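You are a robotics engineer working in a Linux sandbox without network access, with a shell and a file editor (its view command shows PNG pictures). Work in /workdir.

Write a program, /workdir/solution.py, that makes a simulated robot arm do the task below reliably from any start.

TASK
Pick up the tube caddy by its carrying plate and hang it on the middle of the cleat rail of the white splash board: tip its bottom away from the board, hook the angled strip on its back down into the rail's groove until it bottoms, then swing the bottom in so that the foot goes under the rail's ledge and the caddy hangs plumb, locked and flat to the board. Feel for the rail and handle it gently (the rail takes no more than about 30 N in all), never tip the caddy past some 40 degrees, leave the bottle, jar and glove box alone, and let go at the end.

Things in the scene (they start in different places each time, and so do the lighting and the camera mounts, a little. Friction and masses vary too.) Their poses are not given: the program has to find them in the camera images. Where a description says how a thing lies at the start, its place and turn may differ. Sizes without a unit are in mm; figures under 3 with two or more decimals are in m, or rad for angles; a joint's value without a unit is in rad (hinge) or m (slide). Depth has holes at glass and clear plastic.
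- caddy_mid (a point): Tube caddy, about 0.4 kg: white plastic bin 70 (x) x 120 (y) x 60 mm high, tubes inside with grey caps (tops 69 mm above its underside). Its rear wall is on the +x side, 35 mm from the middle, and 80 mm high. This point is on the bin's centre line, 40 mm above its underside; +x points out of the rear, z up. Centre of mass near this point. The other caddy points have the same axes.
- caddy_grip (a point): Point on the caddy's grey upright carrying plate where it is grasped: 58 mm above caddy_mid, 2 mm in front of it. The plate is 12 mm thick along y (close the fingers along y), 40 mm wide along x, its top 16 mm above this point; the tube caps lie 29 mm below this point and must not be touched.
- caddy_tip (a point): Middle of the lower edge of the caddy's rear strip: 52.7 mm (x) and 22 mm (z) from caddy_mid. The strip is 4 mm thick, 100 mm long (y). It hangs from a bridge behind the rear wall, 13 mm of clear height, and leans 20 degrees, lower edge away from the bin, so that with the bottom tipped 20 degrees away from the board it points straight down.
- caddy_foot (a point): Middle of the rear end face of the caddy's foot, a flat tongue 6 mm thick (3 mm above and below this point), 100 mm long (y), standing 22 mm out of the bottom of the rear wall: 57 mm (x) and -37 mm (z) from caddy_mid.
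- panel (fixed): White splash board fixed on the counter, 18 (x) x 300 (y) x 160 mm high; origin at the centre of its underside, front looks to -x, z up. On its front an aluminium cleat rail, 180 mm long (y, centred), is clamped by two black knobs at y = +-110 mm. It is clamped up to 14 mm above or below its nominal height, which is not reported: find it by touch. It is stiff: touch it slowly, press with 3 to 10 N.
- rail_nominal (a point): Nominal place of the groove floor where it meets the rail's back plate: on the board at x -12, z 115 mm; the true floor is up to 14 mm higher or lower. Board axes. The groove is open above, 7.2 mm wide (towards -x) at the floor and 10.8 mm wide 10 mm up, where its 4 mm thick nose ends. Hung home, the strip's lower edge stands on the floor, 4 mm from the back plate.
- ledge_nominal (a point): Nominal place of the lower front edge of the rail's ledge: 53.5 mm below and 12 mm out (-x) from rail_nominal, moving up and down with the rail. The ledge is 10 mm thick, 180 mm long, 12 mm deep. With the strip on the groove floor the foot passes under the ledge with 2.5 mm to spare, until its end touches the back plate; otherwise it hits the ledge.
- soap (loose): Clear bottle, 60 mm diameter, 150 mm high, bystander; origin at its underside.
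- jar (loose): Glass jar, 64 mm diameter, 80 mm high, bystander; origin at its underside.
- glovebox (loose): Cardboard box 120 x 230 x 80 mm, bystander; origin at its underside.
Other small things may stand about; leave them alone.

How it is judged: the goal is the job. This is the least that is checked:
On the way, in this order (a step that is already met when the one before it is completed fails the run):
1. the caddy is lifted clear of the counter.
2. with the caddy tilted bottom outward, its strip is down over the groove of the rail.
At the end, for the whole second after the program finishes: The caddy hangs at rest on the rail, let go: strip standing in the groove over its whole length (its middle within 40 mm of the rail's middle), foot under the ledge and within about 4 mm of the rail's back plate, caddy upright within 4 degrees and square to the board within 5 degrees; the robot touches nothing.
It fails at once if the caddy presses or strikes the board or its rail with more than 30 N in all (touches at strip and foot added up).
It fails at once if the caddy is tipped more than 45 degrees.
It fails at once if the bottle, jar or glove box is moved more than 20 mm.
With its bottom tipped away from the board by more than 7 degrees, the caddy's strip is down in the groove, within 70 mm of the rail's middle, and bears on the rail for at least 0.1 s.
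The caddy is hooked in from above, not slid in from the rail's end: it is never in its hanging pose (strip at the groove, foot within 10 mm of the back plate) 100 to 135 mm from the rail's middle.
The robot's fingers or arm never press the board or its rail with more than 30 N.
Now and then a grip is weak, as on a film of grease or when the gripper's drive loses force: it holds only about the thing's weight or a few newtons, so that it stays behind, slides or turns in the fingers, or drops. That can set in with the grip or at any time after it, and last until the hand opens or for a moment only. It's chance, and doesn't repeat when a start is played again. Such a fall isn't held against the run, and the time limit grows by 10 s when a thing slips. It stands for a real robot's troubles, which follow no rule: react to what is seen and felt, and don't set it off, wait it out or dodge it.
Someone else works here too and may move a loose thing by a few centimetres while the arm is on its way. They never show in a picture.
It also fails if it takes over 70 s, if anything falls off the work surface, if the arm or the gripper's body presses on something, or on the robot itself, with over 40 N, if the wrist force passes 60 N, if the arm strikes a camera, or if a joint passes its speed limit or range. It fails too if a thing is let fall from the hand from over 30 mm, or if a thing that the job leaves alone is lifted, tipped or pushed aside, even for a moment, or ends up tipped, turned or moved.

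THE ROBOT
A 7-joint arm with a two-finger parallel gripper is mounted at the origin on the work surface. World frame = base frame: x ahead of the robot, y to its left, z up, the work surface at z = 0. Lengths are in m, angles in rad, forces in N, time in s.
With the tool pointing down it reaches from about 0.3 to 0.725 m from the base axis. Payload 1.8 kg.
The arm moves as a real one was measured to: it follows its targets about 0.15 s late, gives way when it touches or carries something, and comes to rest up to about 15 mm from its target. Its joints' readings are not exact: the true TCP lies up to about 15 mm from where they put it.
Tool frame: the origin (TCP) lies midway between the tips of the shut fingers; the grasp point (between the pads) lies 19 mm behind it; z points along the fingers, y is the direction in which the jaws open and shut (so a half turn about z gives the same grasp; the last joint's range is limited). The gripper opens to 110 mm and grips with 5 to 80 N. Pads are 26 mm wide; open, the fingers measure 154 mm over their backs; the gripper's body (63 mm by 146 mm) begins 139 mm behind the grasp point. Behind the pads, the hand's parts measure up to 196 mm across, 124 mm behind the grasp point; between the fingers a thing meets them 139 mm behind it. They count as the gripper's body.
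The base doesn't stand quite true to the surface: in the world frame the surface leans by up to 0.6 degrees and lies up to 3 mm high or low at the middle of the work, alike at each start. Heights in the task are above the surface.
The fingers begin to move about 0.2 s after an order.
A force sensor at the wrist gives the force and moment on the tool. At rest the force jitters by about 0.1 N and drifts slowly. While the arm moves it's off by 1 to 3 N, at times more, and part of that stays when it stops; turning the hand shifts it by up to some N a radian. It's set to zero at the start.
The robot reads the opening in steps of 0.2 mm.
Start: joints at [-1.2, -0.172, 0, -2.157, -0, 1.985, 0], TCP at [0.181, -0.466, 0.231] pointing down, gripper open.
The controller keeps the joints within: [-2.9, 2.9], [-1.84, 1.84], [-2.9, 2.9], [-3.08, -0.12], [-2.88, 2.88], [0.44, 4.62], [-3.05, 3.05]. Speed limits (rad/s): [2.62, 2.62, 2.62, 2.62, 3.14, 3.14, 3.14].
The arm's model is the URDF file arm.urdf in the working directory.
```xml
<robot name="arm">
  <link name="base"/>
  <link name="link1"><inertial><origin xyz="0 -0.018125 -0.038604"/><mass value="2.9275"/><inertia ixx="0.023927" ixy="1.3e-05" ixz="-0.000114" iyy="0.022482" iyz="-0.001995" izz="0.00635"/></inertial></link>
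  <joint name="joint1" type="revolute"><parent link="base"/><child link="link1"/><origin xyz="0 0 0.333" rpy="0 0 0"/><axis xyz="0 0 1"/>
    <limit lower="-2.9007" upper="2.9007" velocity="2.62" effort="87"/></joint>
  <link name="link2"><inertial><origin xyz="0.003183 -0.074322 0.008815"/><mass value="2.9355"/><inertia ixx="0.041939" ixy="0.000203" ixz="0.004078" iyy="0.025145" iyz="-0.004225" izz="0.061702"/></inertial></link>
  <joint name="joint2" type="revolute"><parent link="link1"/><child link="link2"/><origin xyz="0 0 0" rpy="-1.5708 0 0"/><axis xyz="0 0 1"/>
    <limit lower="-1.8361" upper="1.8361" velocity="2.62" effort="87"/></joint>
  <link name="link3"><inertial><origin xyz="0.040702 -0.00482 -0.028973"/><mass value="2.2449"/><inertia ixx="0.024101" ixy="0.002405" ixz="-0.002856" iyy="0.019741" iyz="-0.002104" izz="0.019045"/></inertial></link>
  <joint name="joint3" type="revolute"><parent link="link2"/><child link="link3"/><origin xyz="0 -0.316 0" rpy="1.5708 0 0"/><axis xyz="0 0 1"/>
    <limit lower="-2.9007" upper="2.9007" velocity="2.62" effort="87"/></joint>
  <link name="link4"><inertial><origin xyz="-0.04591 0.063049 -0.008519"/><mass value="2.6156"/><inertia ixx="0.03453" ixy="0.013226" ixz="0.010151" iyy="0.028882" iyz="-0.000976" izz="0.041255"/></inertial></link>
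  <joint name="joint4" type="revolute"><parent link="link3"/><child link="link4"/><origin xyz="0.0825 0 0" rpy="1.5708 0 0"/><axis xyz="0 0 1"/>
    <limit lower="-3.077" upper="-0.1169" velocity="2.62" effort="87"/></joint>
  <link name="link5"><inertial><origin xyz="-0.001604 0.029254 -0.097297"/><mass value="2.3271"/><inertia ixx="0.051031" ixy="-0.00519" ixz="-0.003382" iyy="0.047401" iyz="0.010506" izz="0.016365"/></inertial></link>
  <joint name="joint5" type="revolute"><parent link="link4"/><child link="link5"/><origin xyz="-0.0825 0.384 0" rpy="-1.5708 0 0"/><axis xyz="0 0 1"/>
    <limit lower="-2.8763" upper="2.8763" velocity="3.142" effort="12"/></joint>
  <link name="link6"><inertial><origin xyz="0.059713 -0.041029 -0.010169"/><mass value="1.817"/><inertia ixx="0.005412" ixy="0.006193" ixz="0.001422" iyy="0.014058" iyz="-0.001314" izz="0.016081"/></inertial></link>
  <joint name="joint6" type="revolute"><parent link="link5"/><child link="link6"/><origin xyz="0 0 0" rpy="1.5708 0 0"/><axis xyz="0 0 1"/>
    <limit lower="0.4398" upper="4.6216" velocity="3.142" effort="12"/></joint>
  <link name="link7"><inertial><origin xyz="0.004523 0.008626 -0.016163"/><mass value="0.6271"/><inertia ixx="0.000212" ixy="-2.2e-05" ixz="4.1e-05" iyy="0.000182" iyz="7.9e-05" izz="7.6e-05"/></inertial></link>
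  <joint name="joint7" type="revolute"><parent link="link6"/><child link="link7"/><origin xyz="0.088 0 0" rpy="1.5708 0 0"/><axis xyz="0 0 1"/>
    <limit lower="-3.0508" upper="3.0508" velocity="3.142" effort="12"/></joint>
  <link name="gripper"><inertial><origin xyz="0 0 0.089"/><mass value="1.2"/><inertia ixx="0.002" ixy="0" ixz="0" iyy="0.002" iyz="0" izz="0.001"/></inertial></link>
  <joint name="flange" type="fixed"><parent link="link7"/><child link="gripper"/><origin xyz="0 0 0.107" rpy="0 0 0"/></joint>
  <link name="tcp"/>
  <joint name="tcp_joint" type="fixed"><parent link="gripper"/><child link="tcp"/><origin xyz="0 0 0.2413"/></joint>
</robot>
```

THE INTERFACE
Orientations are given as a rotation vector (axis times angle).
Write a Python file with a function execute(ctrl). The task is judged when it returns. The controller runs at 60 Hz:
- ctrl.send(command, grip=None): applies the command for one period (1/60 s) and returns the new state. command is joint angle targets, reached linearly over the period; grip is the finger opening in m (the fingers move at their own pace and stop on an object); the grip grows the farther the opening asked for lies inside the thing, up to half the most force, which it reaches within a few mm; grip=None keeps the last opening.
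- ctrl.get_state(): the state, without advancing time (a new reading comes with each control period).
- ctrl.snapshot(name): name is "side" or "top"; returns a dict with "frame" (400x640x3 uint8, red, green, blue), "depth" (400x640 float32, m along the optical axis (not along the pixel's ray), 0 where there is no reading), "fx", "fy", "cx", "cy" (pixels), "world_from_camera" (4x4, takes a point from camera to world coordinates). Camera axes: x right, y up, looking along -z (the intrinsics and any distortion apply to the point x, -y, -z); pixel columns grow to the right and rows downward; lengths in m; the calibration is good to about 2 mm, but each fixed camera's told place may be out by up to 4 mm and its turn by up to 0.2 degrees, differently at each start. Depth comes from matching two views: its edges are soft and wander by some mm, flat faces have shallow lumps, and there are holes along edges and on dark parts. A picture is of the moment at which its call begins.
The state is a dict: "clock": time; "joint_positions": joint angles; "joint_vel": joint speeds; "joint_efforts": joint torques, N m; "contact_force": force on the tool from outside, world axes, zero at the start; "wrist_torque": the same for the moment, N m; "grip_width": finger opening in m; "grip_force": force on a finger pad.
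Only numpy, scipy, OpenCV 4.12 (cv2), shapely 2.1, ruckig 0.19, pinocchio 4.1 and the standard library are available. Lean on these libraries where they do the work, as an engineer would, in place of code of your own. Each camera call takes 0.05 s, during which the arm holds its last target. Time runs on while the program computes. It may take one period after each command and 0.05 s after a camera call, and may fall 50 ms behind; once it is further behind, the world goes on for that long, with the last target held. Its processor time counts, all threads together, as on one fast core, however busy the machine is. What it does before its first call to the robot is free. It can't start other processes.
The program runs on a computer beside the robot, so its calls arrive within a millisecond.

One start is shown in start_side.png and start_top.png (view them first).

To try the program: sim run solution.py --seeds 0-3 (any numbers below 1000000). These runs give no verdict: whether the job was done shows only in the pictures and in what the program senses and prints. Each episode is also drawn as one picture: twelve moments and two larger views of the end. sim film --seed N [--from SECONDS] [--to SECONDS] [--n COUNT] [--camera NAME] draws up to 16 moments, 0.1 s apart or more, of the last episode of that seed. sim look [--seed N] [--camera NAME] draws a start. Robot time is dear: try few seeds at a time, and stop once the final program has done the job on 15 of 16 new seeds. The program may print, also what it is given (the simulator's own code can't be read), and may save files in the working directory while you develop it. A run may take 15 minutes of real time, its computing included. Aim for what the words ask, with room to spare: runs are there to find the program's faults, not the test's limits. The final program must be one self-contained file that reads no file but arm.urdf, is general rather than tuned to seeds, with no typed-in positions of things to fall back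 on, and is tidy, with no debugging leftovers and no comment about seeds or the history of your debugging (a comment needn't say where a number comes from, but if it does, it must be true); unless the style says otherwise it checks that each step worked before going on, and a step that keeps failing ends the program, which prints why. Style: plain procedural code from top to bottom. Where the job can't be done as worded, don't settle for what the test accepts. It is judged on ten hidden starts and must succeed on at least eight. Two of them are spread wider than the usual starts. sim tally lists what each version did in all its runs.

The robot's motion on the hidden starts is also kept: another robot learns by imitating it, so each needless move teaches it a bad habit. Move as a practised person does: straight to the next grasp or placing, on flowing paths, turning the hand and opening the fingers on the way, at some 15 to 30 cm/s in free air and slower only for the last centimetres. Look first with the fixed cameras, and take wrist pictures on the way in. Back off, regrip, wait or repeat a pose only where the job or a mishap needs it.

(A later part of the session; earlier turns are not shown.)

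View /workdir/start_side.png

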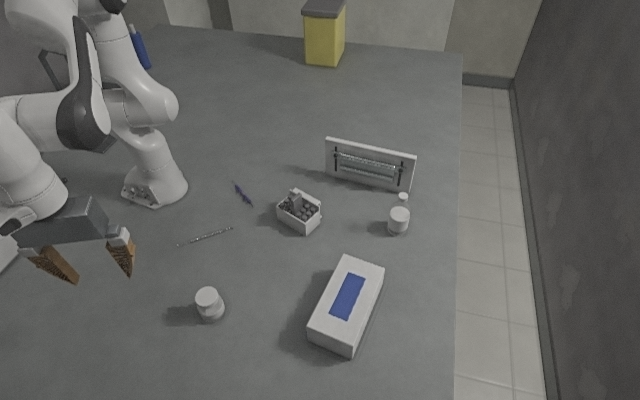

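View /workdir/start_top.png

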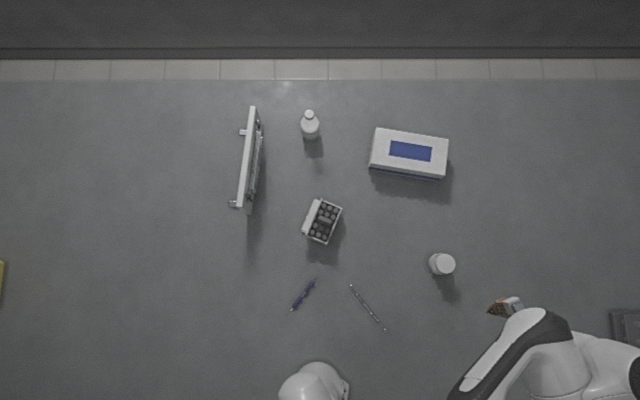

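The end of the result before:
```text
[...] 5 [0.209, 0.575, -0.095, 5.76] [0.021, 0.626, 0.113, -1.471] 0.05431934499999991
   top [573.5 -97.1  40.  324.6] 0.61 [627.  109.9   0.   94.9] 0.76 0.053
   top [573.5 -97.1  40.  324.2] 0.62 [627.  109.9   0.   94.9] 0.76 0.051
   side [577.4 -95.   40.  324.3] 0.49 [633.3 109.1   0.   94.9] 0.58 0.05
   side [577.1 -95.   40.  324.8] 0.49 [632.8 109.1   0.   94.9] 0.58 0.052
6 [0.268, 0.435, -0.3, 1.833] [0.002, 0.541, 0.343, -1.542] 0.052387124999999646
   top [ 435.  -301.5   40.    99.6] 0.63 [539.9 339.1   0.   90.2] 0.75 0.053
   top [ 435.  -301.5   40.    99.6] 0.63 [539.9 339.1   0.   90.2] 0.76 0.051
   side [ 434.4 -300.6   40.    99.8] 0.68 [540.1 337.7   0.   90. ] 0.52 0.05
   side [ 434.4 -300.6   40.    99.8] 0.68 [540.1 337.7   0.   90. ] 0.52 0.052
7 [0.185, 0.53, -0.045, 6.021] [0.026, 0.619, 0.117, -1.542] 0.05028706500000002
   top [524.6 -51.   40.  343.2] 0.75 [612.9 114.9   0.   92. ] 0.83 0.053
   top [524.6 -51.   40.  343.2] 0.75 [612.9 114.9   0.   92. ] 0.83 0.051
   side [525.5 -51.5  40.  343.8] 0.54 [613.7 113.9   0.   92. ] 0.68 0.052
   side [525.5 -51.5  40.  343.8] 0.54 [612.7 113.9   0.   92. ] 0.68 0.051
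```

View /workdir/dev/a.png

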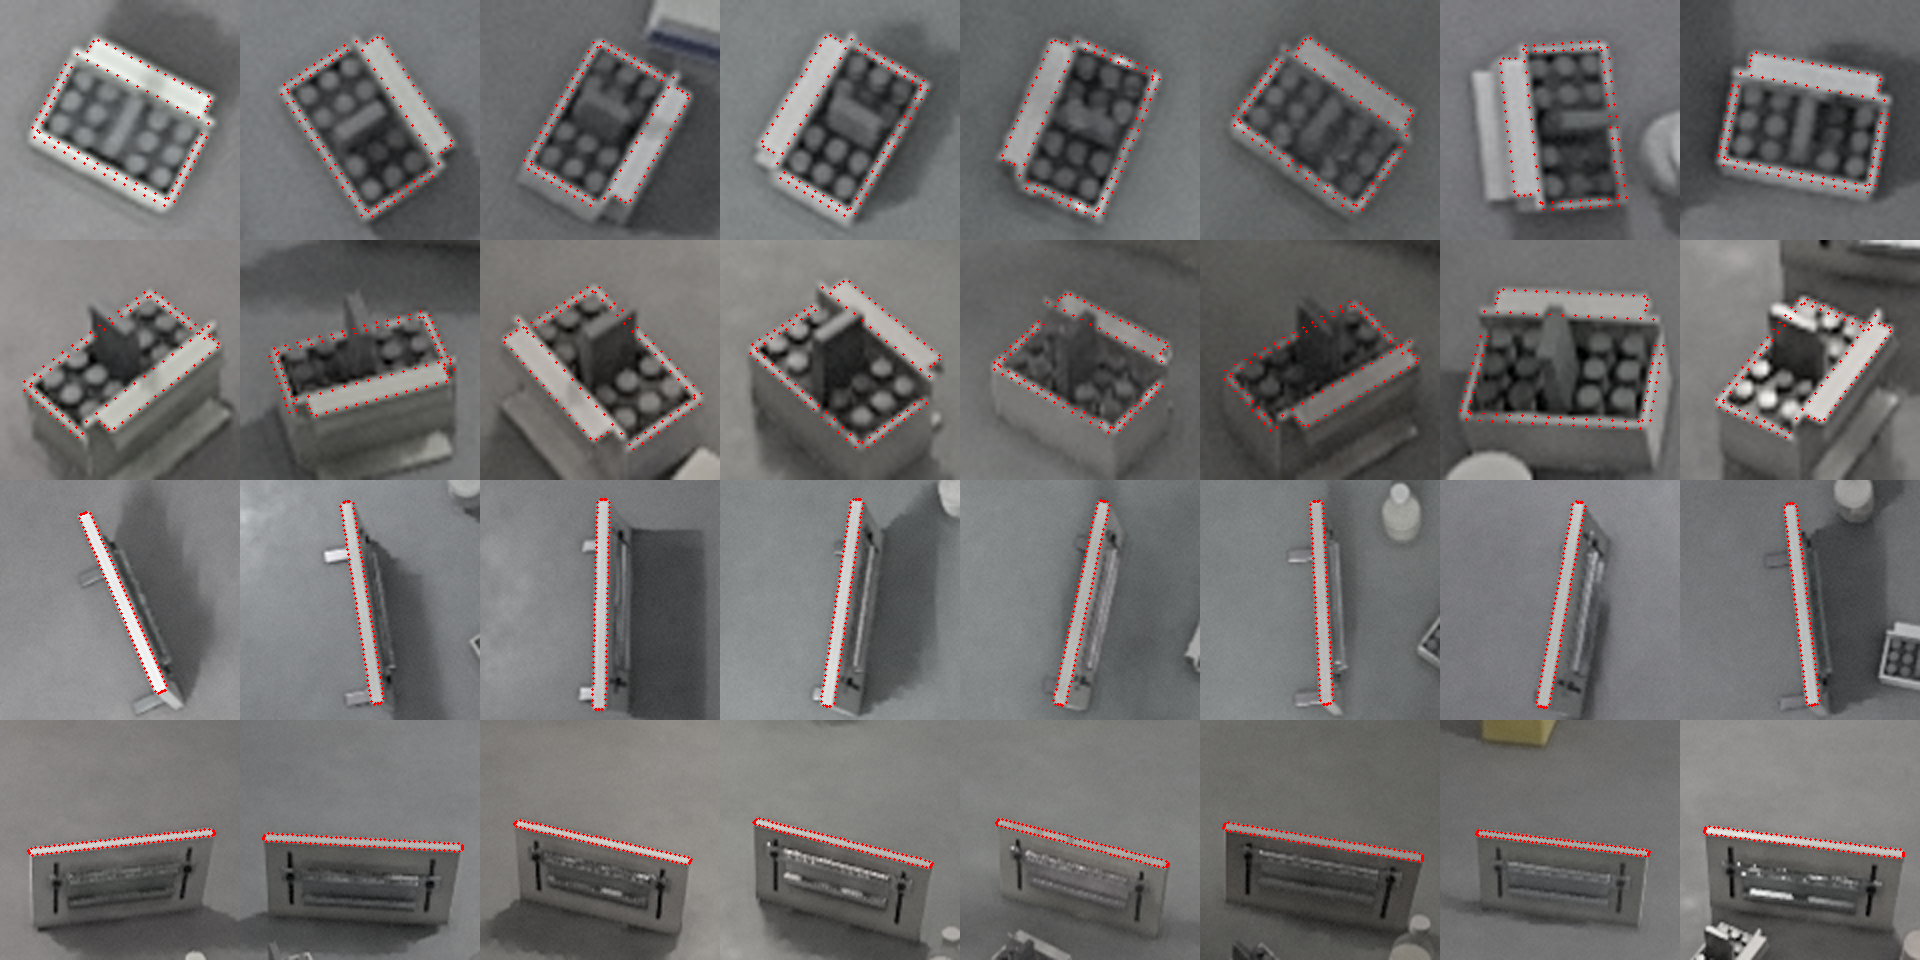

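```bash
cd /workdir; cat > dev/kin.py <<'E'
import pinocchio as pin
MODEL=pin.buildModelFromUrdf('arm.urdf'); DATA=MODEL.createData(); TCP=MODEL.getFrameId('tcp')
def fk(q):
    pin.framesForwardKinematics(MODEL,DATA,q); M=DATA.oMf[TCP]; return M.rotation.copy(),M.translation.copy()
def jac(q): return pin.computeFrameJacobian(MODEL,DATA,q,TCP,pin.LOCAL_WORLD_ALIGNED)
def ik(q,R,p,n=3):
    q=q.copy()
    for _ in range(n):
        R0,p0=fk(q); e=np.r_[p-p0,pin.log3(R@R0.T)]; J=jac(q)
        z=np.zeros(7); z[2]=-.05*q[2]
        q+=z+J.T@np.linalg.solve(J@J.T+1e-5*np.eye(6),e-J@z)
    return q
E
cat dev/vis.py dev/kin.py > dev/e1.py; cat >> dev/e1.py <<'E'
import pickle
def execute(ctrl):
    log=[];snaps=[]
    def snap(tag):
        for n in('side','top'):
            st=ctrl.get_state(); s=ctrl.snapshot(n); snaps.append((tag,n,st,s))
    snap('start'); s=prep(dict(snaps[1][3])); cad,b=coarse(s)
    x,sc=max((fit(s,CADDY,[cad[1],cad[2],.04,cad[3]+o],[(.015,11,.35,9)]+FINE) for o in(0,np.pi)),key=lambda r:r[1])
    S={'q':np.array([-1.2,-0.172,0,-2.157,0,1.985,0])}; S['p']=fk(S['q'])[1]; S['y']=-1.2
    D=rot('x',np.pi)
    def go(p,y,T,g=None,lin=False):
        p0,y0=S['p'],S['y']; n=int(T*60)
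        for i in range(1,n+1):
            u=i/n; u=u if lin else u**3*(10-15*u+6*u*u)
            S['q']=ik(S['q'],rot('z',y0+u*(y-y0))@D,p0+u*(p-p0)); log.append((S['q'].copy(),ctrl.send(S['q'],g)))
        S['p'],S['y']=p,y
    y=(x[3]+np.pi/2+.3)%np.pi-np.pi/2-.3
    p=np.r_[x[:2],.15]
    go(p+[0,0,.05],y,2.2,.05); go(p,y,.6); go(p,y,1); snap('hover')
    for a in(-1.6,-.8,0,.8,1.57):
        go(p,a,1.2); go(p,a,.5); snap('yaw')
    for d in np.eye(3):
        go(p+.02*d,a,2,lin=True); go(p+.02*d,a,.5);go(p,a,2,lin=True); go(p,a,.5)
    go(p,a,1,0.012); snap('shut')
    pickle.dump((log,snaps,x),open('/workdir/dev/e1_%d.pkl'%round(x[0]*1e3),'wb'))
E
sim run dev/e1.py --seeds 0-2; ls dev
```

```text
seed 0: ran (30.4 s)
  peaks (forces smoothed over 0.04 s; joint_speed as a share of its limit): {'wrist_N': 1.82, 'joint_speed': 0.69}
seed 1: ran (30.4 s)
  peaks (forces smoothed over 0.04 s; joint_speed as a share of its limit): {'wrist_N': 1.82, 'joint_speed': 0.5}
seed 2: ran (30.4 s)
  peaks (forces smoothed over 0.04 s; joint_speed as a share of its limit): {'wrist_N': 1.86, 'joint_speed': 0.71}; upsets: ['caddy was moved 19 mm at 2.0 s']
seed 0 drawn, picture: /workdir/pics/film_11_0.png
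seed 1 drawn, picture: /workdir/pics/film_11_1.png
seed 2 drawn, picture: /workdir/pics/film_11_2.png
3 run
a.png
b.png
e1.py
e1_494.pkl
e1_582.pkl
e1_606.pkl
grab.py
kin.py
snap0.pkl
snap1.pkl
snap2.pkl
snap3.pkl
snap4.pkl
snap5.pkl
snap6.pkl
snap7.pkl
v.py
v2.py
v3.py
v4.py
vis.py
```

```bash
cd /workdir; cat > dev/plot.py <<'E'
import numpy as np,cv2
def plot(t,panels,fn='dev/p.png',W=1700,h=230,marks=()):
    im=np.full((h*len(panels),W,3),255,np.uint8); cols=[(0,0,255),(0,160,0),(255,0,0),(0,160,200),(200,0,200),(200,160,0),(0,0,0)]
    X=lambda v:(70+(np.array(v)-t[0])/(t[-1]-t[0])*(W-80))
    for k,(name,Y) in enumerate(panels):
        Y=np.array(Y,float).reshape(len(t),-1); lo,hi=np.nanmin(Y),np.nanmax(Y)+1e-9
        f=lambda y:k*h+h-15-(y-lo)/(hi-lo)*(h-30)
        st=10**np.floor(np.log10((hi-lo)/2.5)); st*=(5 if (hi-lo)/st>20 else 2 if (hi-lo)/st>9 else 1)
        for v in np.arange(np.ceil(lo/st)*st,hi,st):
            cv2.line(im,(70,int(f(v))),(W,int(f(v))),(225,)*3); cv2.putText(im,'%.4g'%round(v,6),(2,int(f(v))+4),0,.4,(0,0,0))
        for v in np.arange(np.ceil(t[0]),t[-1]):
            cv2.line(im,(int(X(v)),k*h+10),(int(X(v)),k*h+h-10),(225,)*3); cv2.putText(im,'%d'%v,(int(X(v)),k*h+h-2),0,.35,(0,0,0))
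        for j in range(Y.shape[1]): cv2.polylines(im,[np.c_[X(t),f(Y[:,j])].astype(np.int32)],False,cols[j],1,cv2.LINE_AA)
        cv2.putText(im,name,(80,k*h+14),0,.5,(0,0,0))
    for v,n in marks:
        cv2.line(im,(int(X(v)),0),(int(X(v)),im.shape[0]),(150,)*3); cv2.putText(im,n,(int(X(v))+2,30),0,.4,(0,0,0))
    cv2.imwrite(fn,im)
E
cat > dev/a1.py <<'E'
import pickle,sys; sys.path.insert(0,'dev')
exec(open('dev/vis.py').read()+open('dev/kin.py').read()); from plot import plot
log,snaps,x=pickle.load(open('dev/e1_582.pkl','rb'))
t=np.array([s['clock'] for q,s in log]); A=lambda k:np.array([s[k] for q,s in log]); Q=np.array([q for q,s in log])
pc=np.array([fk(q)[1] for q in Q]); pm=np.array([fk(q)[1] for q in A('joint_positions')])
plot(t,[('dq',np.clip(A('joint_positions')-Q,-.02,.02)),('dp',np.clip(pm-pc,-.015,.015)*1e3),('p',np.clip(np.c_[pm-pc[-1],pc-pc[-1]]*1e3,-15,30)),('F',A('contact_force')),('T',A('wrist_torque')),('w',A('grip_width'))])
rows=[]
for f in('494','582','606'):
  log,snaps,x=pickle.load(open(f'dev/e1_{f}.pkl','rb'))
  for cam in('side','top'):
    ims=[]
    for tag,n,st,s in snaps[2:]:
        if n!=cam: continue
        R,p=fk(st['joint_positions']); c=project(s,p+[0,0,.02]).astype(int); r=45; z=3
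        im=cv2.resize(s['frame'][c[1]-r:c[1]+r,c[0]-r:c[0]+r],None,fx=z,fy=z,interpolation=cv2.INTER_CUBIC)
        for sg in(-1,1): cv2.circle(im,tuple(np.round((project(s,p+sg*R[:,1]*st['grip_width']/2)-c+r+.5)*z-.5).astype(int)),2,(0,255,0),-1)
        ims.append(im)
    rows.append(np.hstack(ims))
cv2.imwrite('dev/a.png',np.vstack(rows)[:,:,::-1])
E
python3 dev/a1.py
```

View /workdir/dev/a.png

View /workdir/dev/p.png

View /workdir/pics/film_11_0.png

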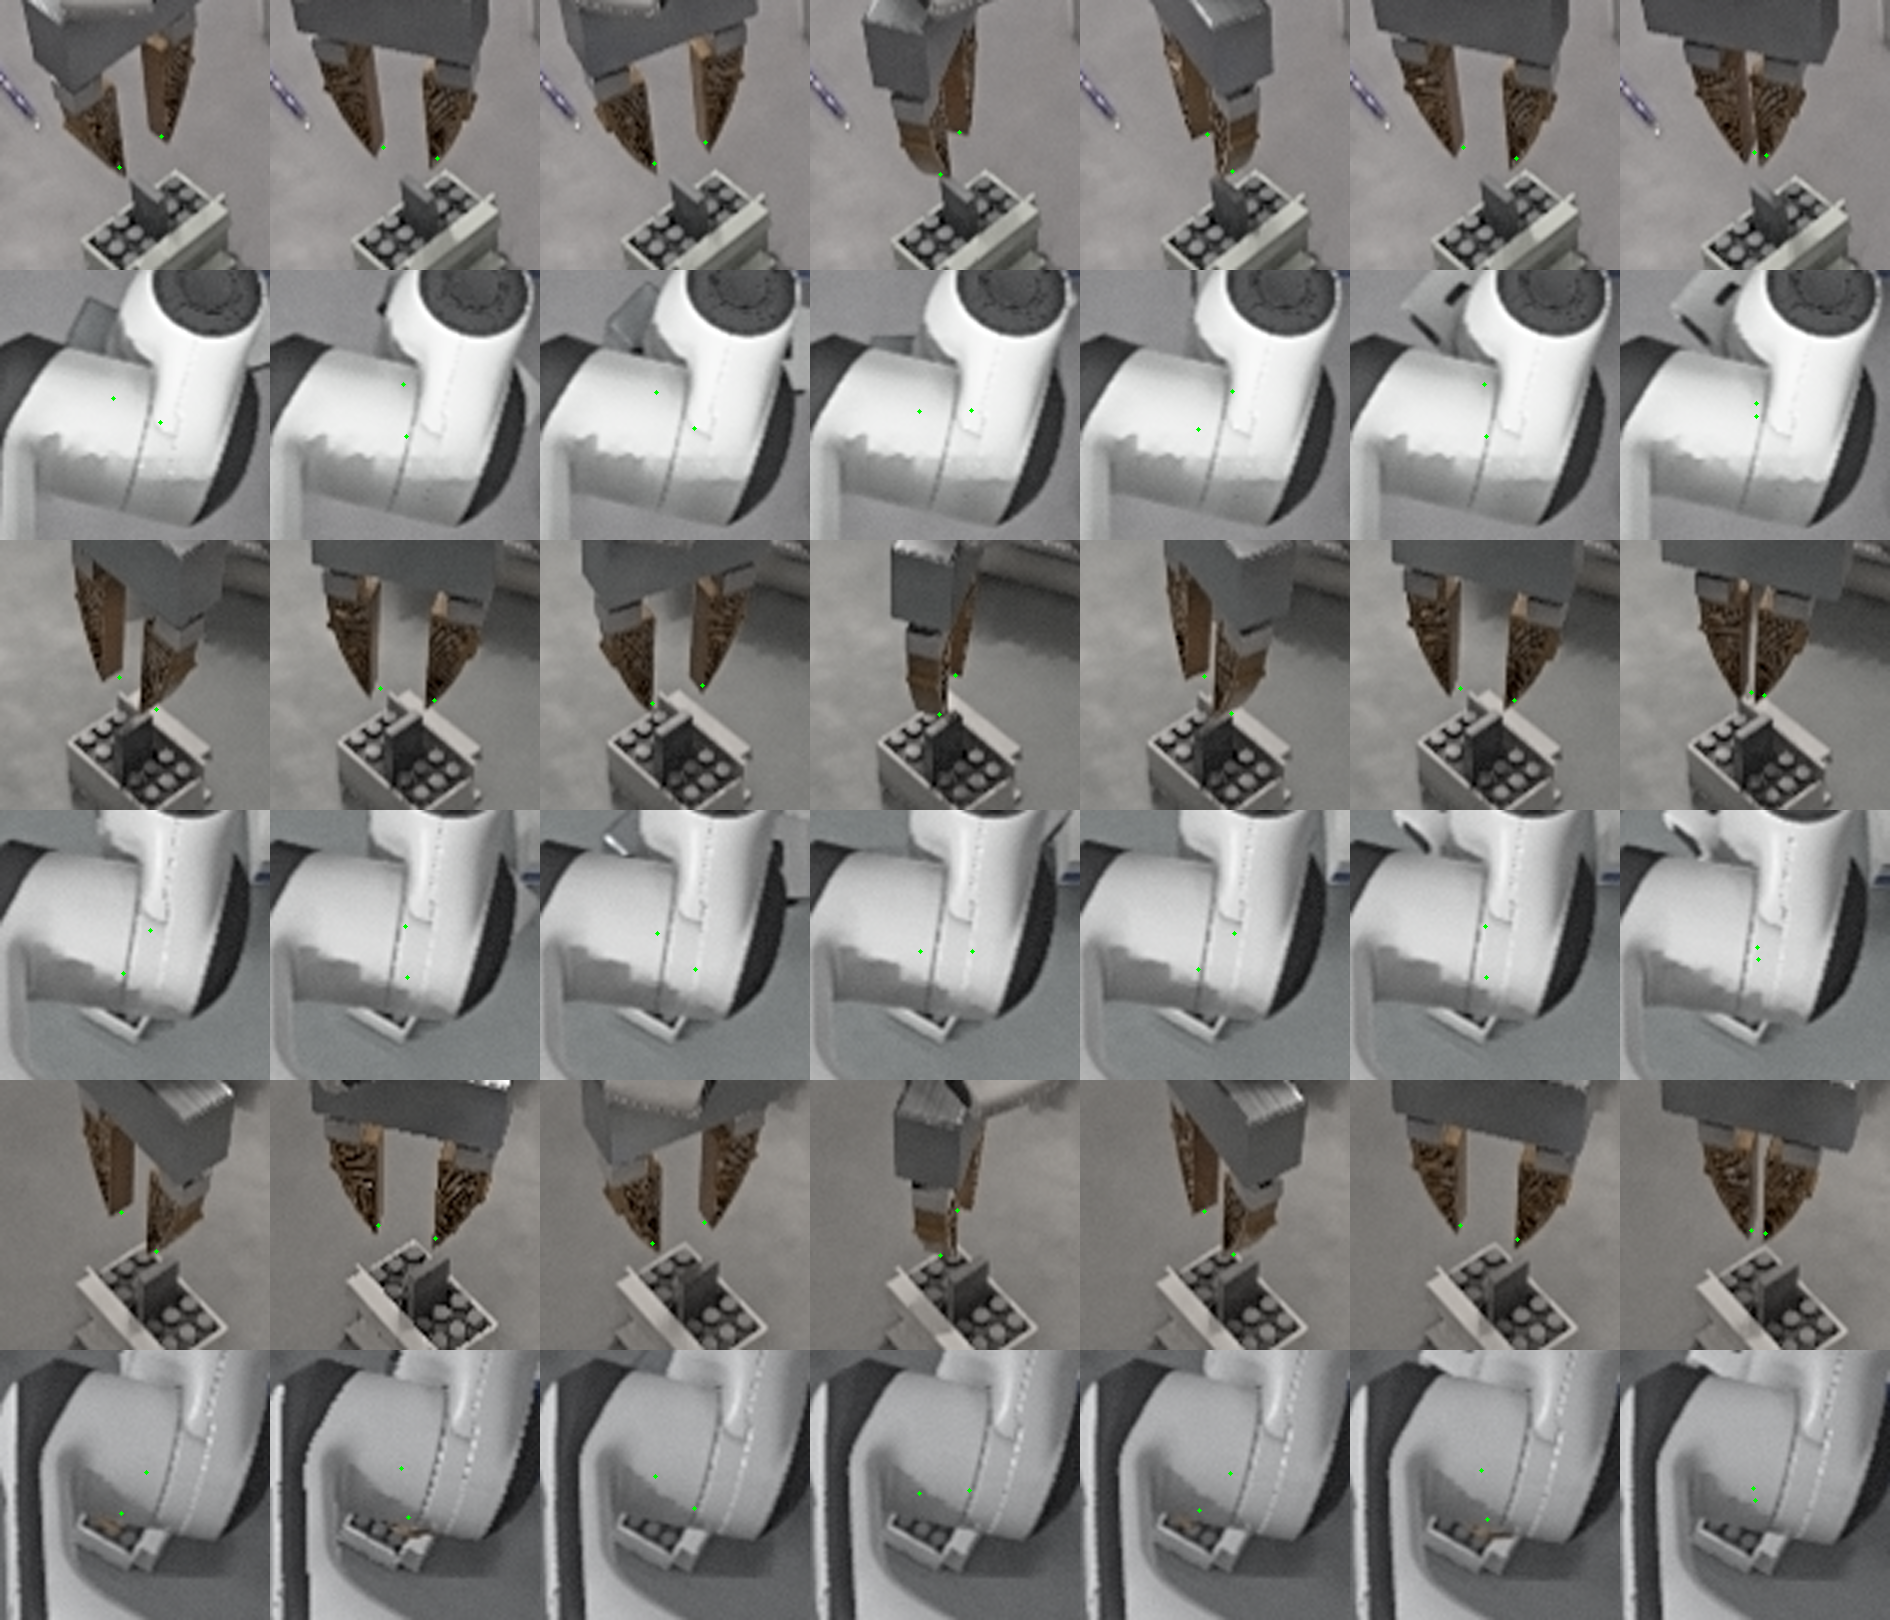

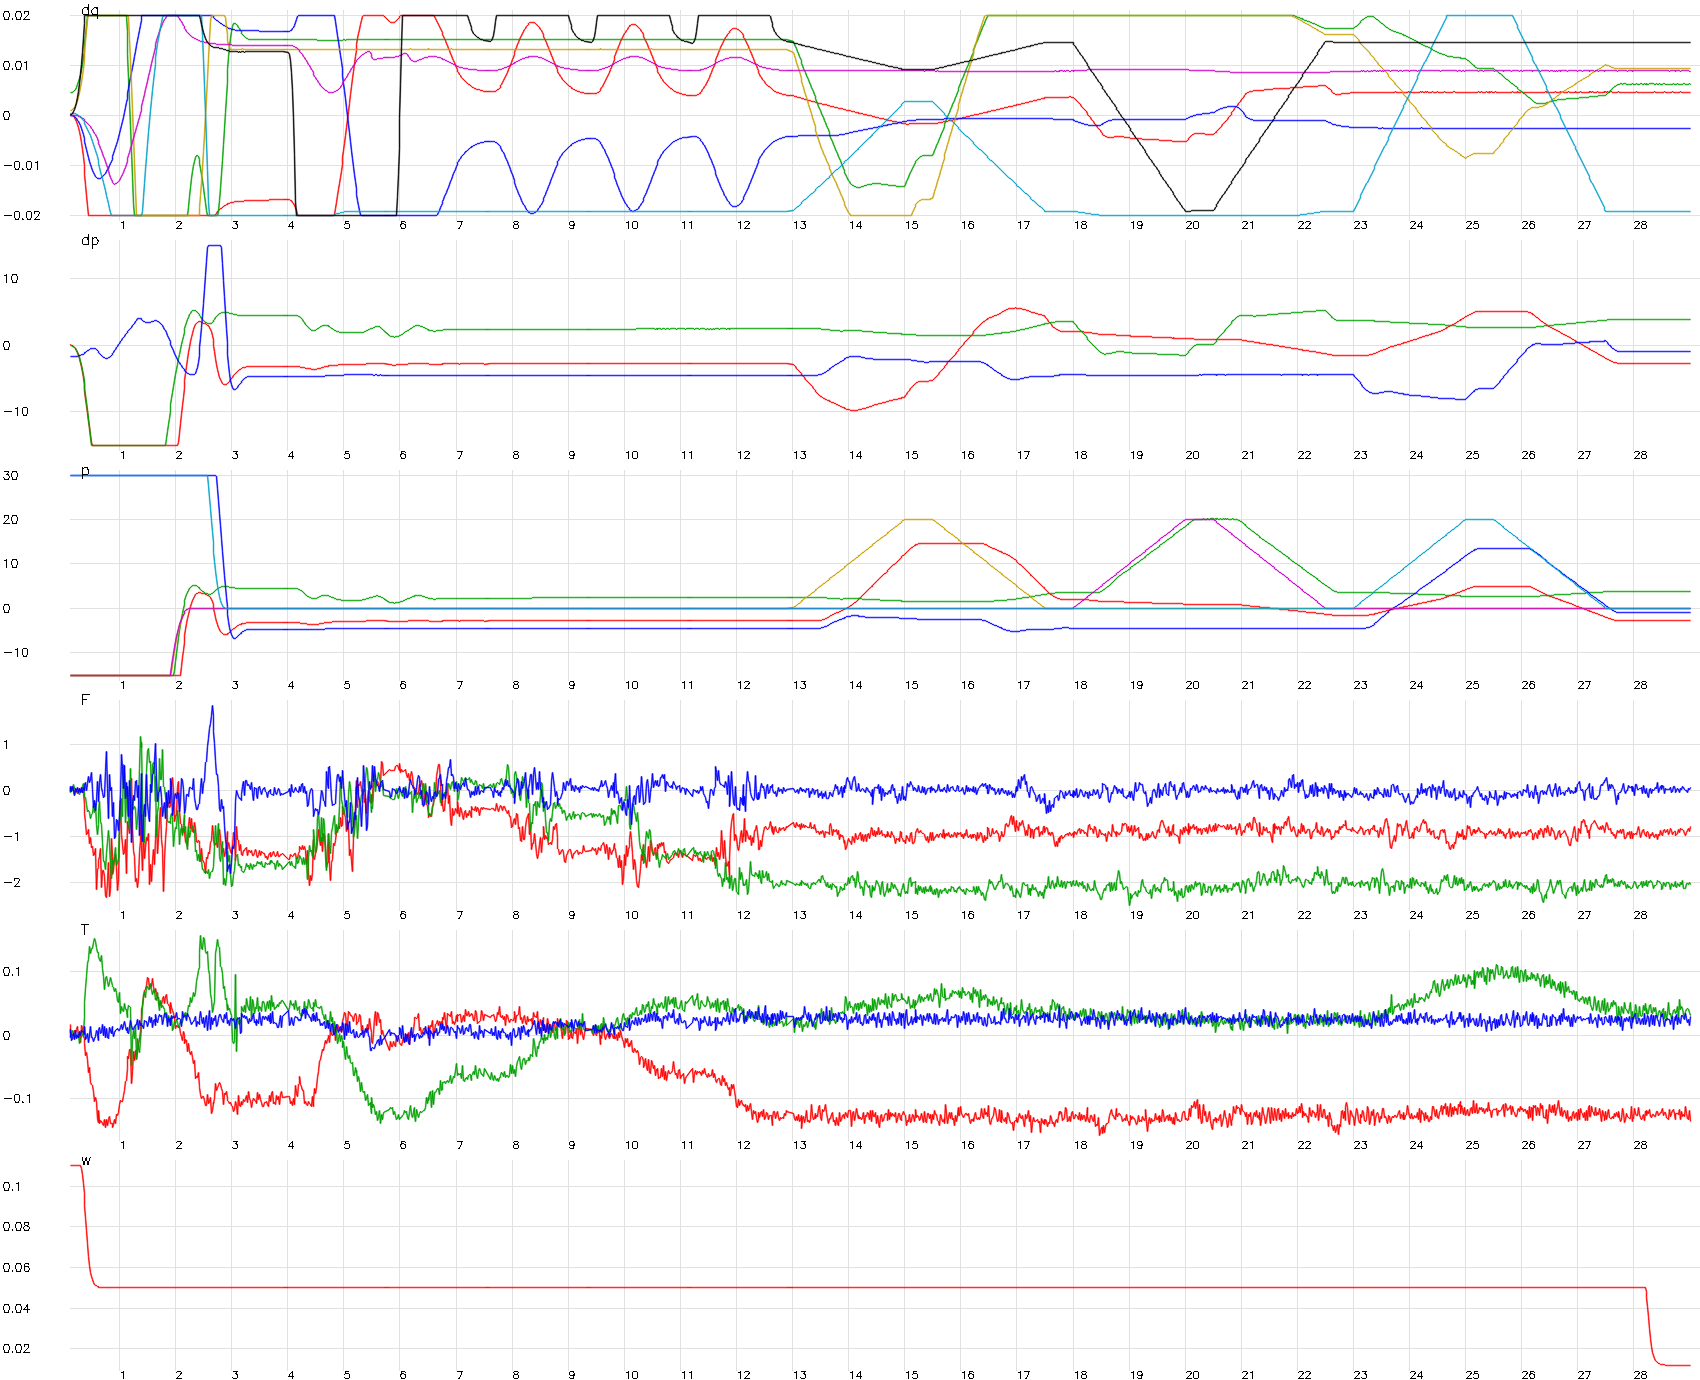

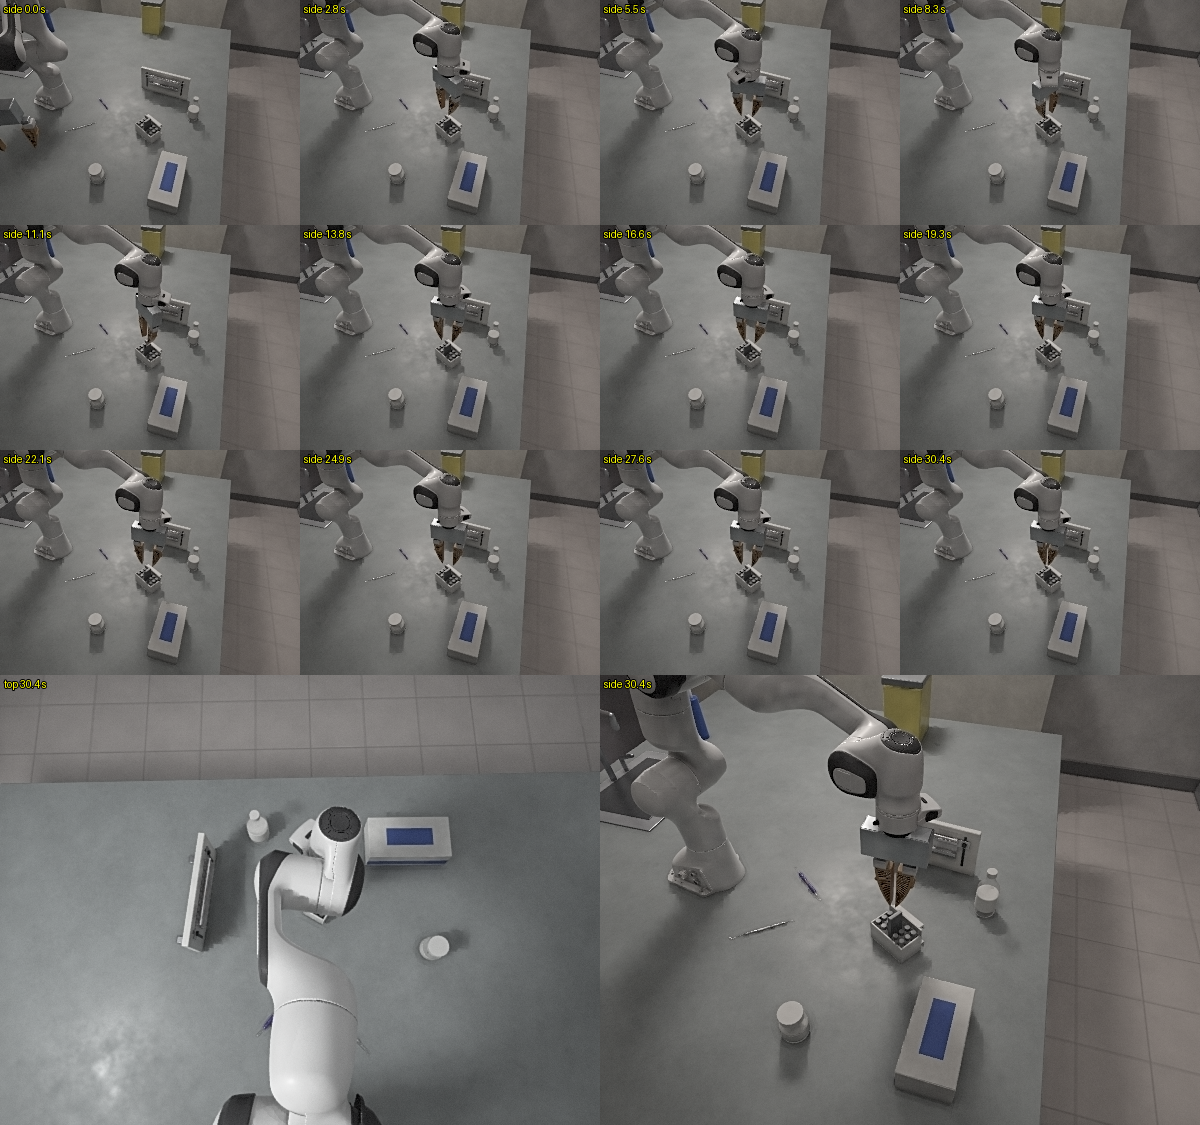

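```bash
cd /workdir; cat > dev/a2.py <<'E'
import pickle,sys; sys.path.insert(0,'dev')
exec(open('dev/vis.py').read()+open('dev/kin.py').read()); from plot import plot
np.set_printoptions(suppress=True,precision=3,linewidth=200)
from scipy.signal import savgol_filter
for f in ('494','606','582'):
  log,snaps,x=pickle.load(open(f'dev/e1_{f}.pkl','rb'))
  t=np.array([s['clock'] for q,s in log]); A=lambda k:np.array([s[k] for q,s in log]); Q=np.array([q for q,s in log])
  q=A('joint_positions'); v=A('joint_vel'); tau=A('joint_efforts'); a=savgol_filter(v,7,2,deriv=1,delta=1/60,axis=0)
  g=np.array([pin.computeGeneralizedGravity(MODEL,DATA,x).copy() for x in q])
  dyn=np.array([pin.rnea(MODEL,DATA,x,y,z).copy() for x,y,z in zip(q,v,a)])
  for fr in('tcp','gripper'):
   Js=np.array([pin.computeFrameJacobian(MODEL,DATA,x,MODEL.getFrameId(fr),pin.LOCAL_WORLD_ALIGNED) for x in q])
   best=[]
   for d in range(0,6):
    e=np.roll(Q,d,0)-q
    JT=np.einsum('nki,nkj->nij',Js[:,:3],Js[:,:3]); JR=np.einsum('nki,nkj->nij',Js[:,3:],Js[:,3:])
    mv=lambda M,x:np.einsum('nij,nj->ni',M,x)[...,None]
    X=np.concatenate([e[:,:,None]*np.eye(7),mv(JT,e),mv(JR,e),-v[:,:,None]*np.eye(7),-mv(JT,v),-mv(JR,v),np.ones((len(q),1,1))*np.eye(7)],2)[10:]
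    y=(tau-g)[10:]
    c=np.linalg.lstsq(X.reshape(-1,X.shape[2]),y.ravel(),rcond=None)[0]; best.append(((X@c-y).std(),d,c))
   r,d,c=min(best,key=lambda b:b[0]); print(f,fr,r,d,'\n',c[:9],'\n',c[9:18],'\n',c[18:])
plot(t,[(f'j{j+1} tau-dyn',np.c_[np.clip((tau-dyn)[:,j],-3,3),np.clip(v[:,j]*30,-1,1),(Q-q)[:,j].clip(-.04,.04)*30]) for j in range(7)])
E
python3 dev/a2.py
```

View /workdir/dev/p.png

```text
494 tcp 0.22619634379745215 3 
 [ 60.577  73.48   34.232  34.839  10.739  15.303  19.078 344.823   1.147] 
 [ 8.398  8.143  1.303  6.232  0.488  2.892  2.296 23.881  0.422] 
 [ 0.414 -0.429  0.434  0.094 -0.235 -0.002 -0.125]
494 gripper 0.031169706044931602 4 
 [ 41.22   28.939  48.758  27.292  35.338  24.473   9.962 716.736  14.762] 
 [ 5.177  6.025  5.418  5.428  2.774  1.933  0.986 38.61   2.059] 
 [ 0.078 -0.097  0.082 -0.132  0.006 -0.059 -0.061]
606 tcp 0.2590635652581699 4 
 [ 65.823  75.534  35.986  28.108   8.892  20.418   0.17  389.978   1.052] 
 [ 7.93   8.859  3.27   5.261 -7.687  4.493  0.034 22.683 -0.036] 
 [ 0.565 -0.561  0.557  0.143 -0.126 -0.072 -0.318]
606 gripper 0.11941505567267868 4 
 [ 41.962  36.557  48.539  20.996  45.317  33.21    0.131 709.061   1.009] 
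 [ 5.337  6.691  4.932  5.178 -1.046  2.483 -0.322 39.682  0.279] 
 [ 0.298 -0.273  0.277  0.053 -0.063  0.028 -0.326]
582 tcp 0.25506282177034606 4 
 [ 59.729  78.549  39.664  30.413  11.192  18.942   0.652 382.935   0.323] 
 [ 7.153  9.057  2.636  5.954  0.406  4.363 -0.166 21.65   0.104] 
 [ 0.678 -0.46   0.66   0.122 -0.199 -0.027 -0.326]
582 gripper 0.12549965382371653 4 
 [ 40.953  36.905  49.556  20.362  49.987  33.973   0.124 705.763   0.824] 
 [ 5.199  6.855  5.106  4.865  1.427  2.657 -0.335 39.408  0.257] 
 [ 0.289 -0.25   0.275  0.042 -0.029  0.033 -0.327]
```

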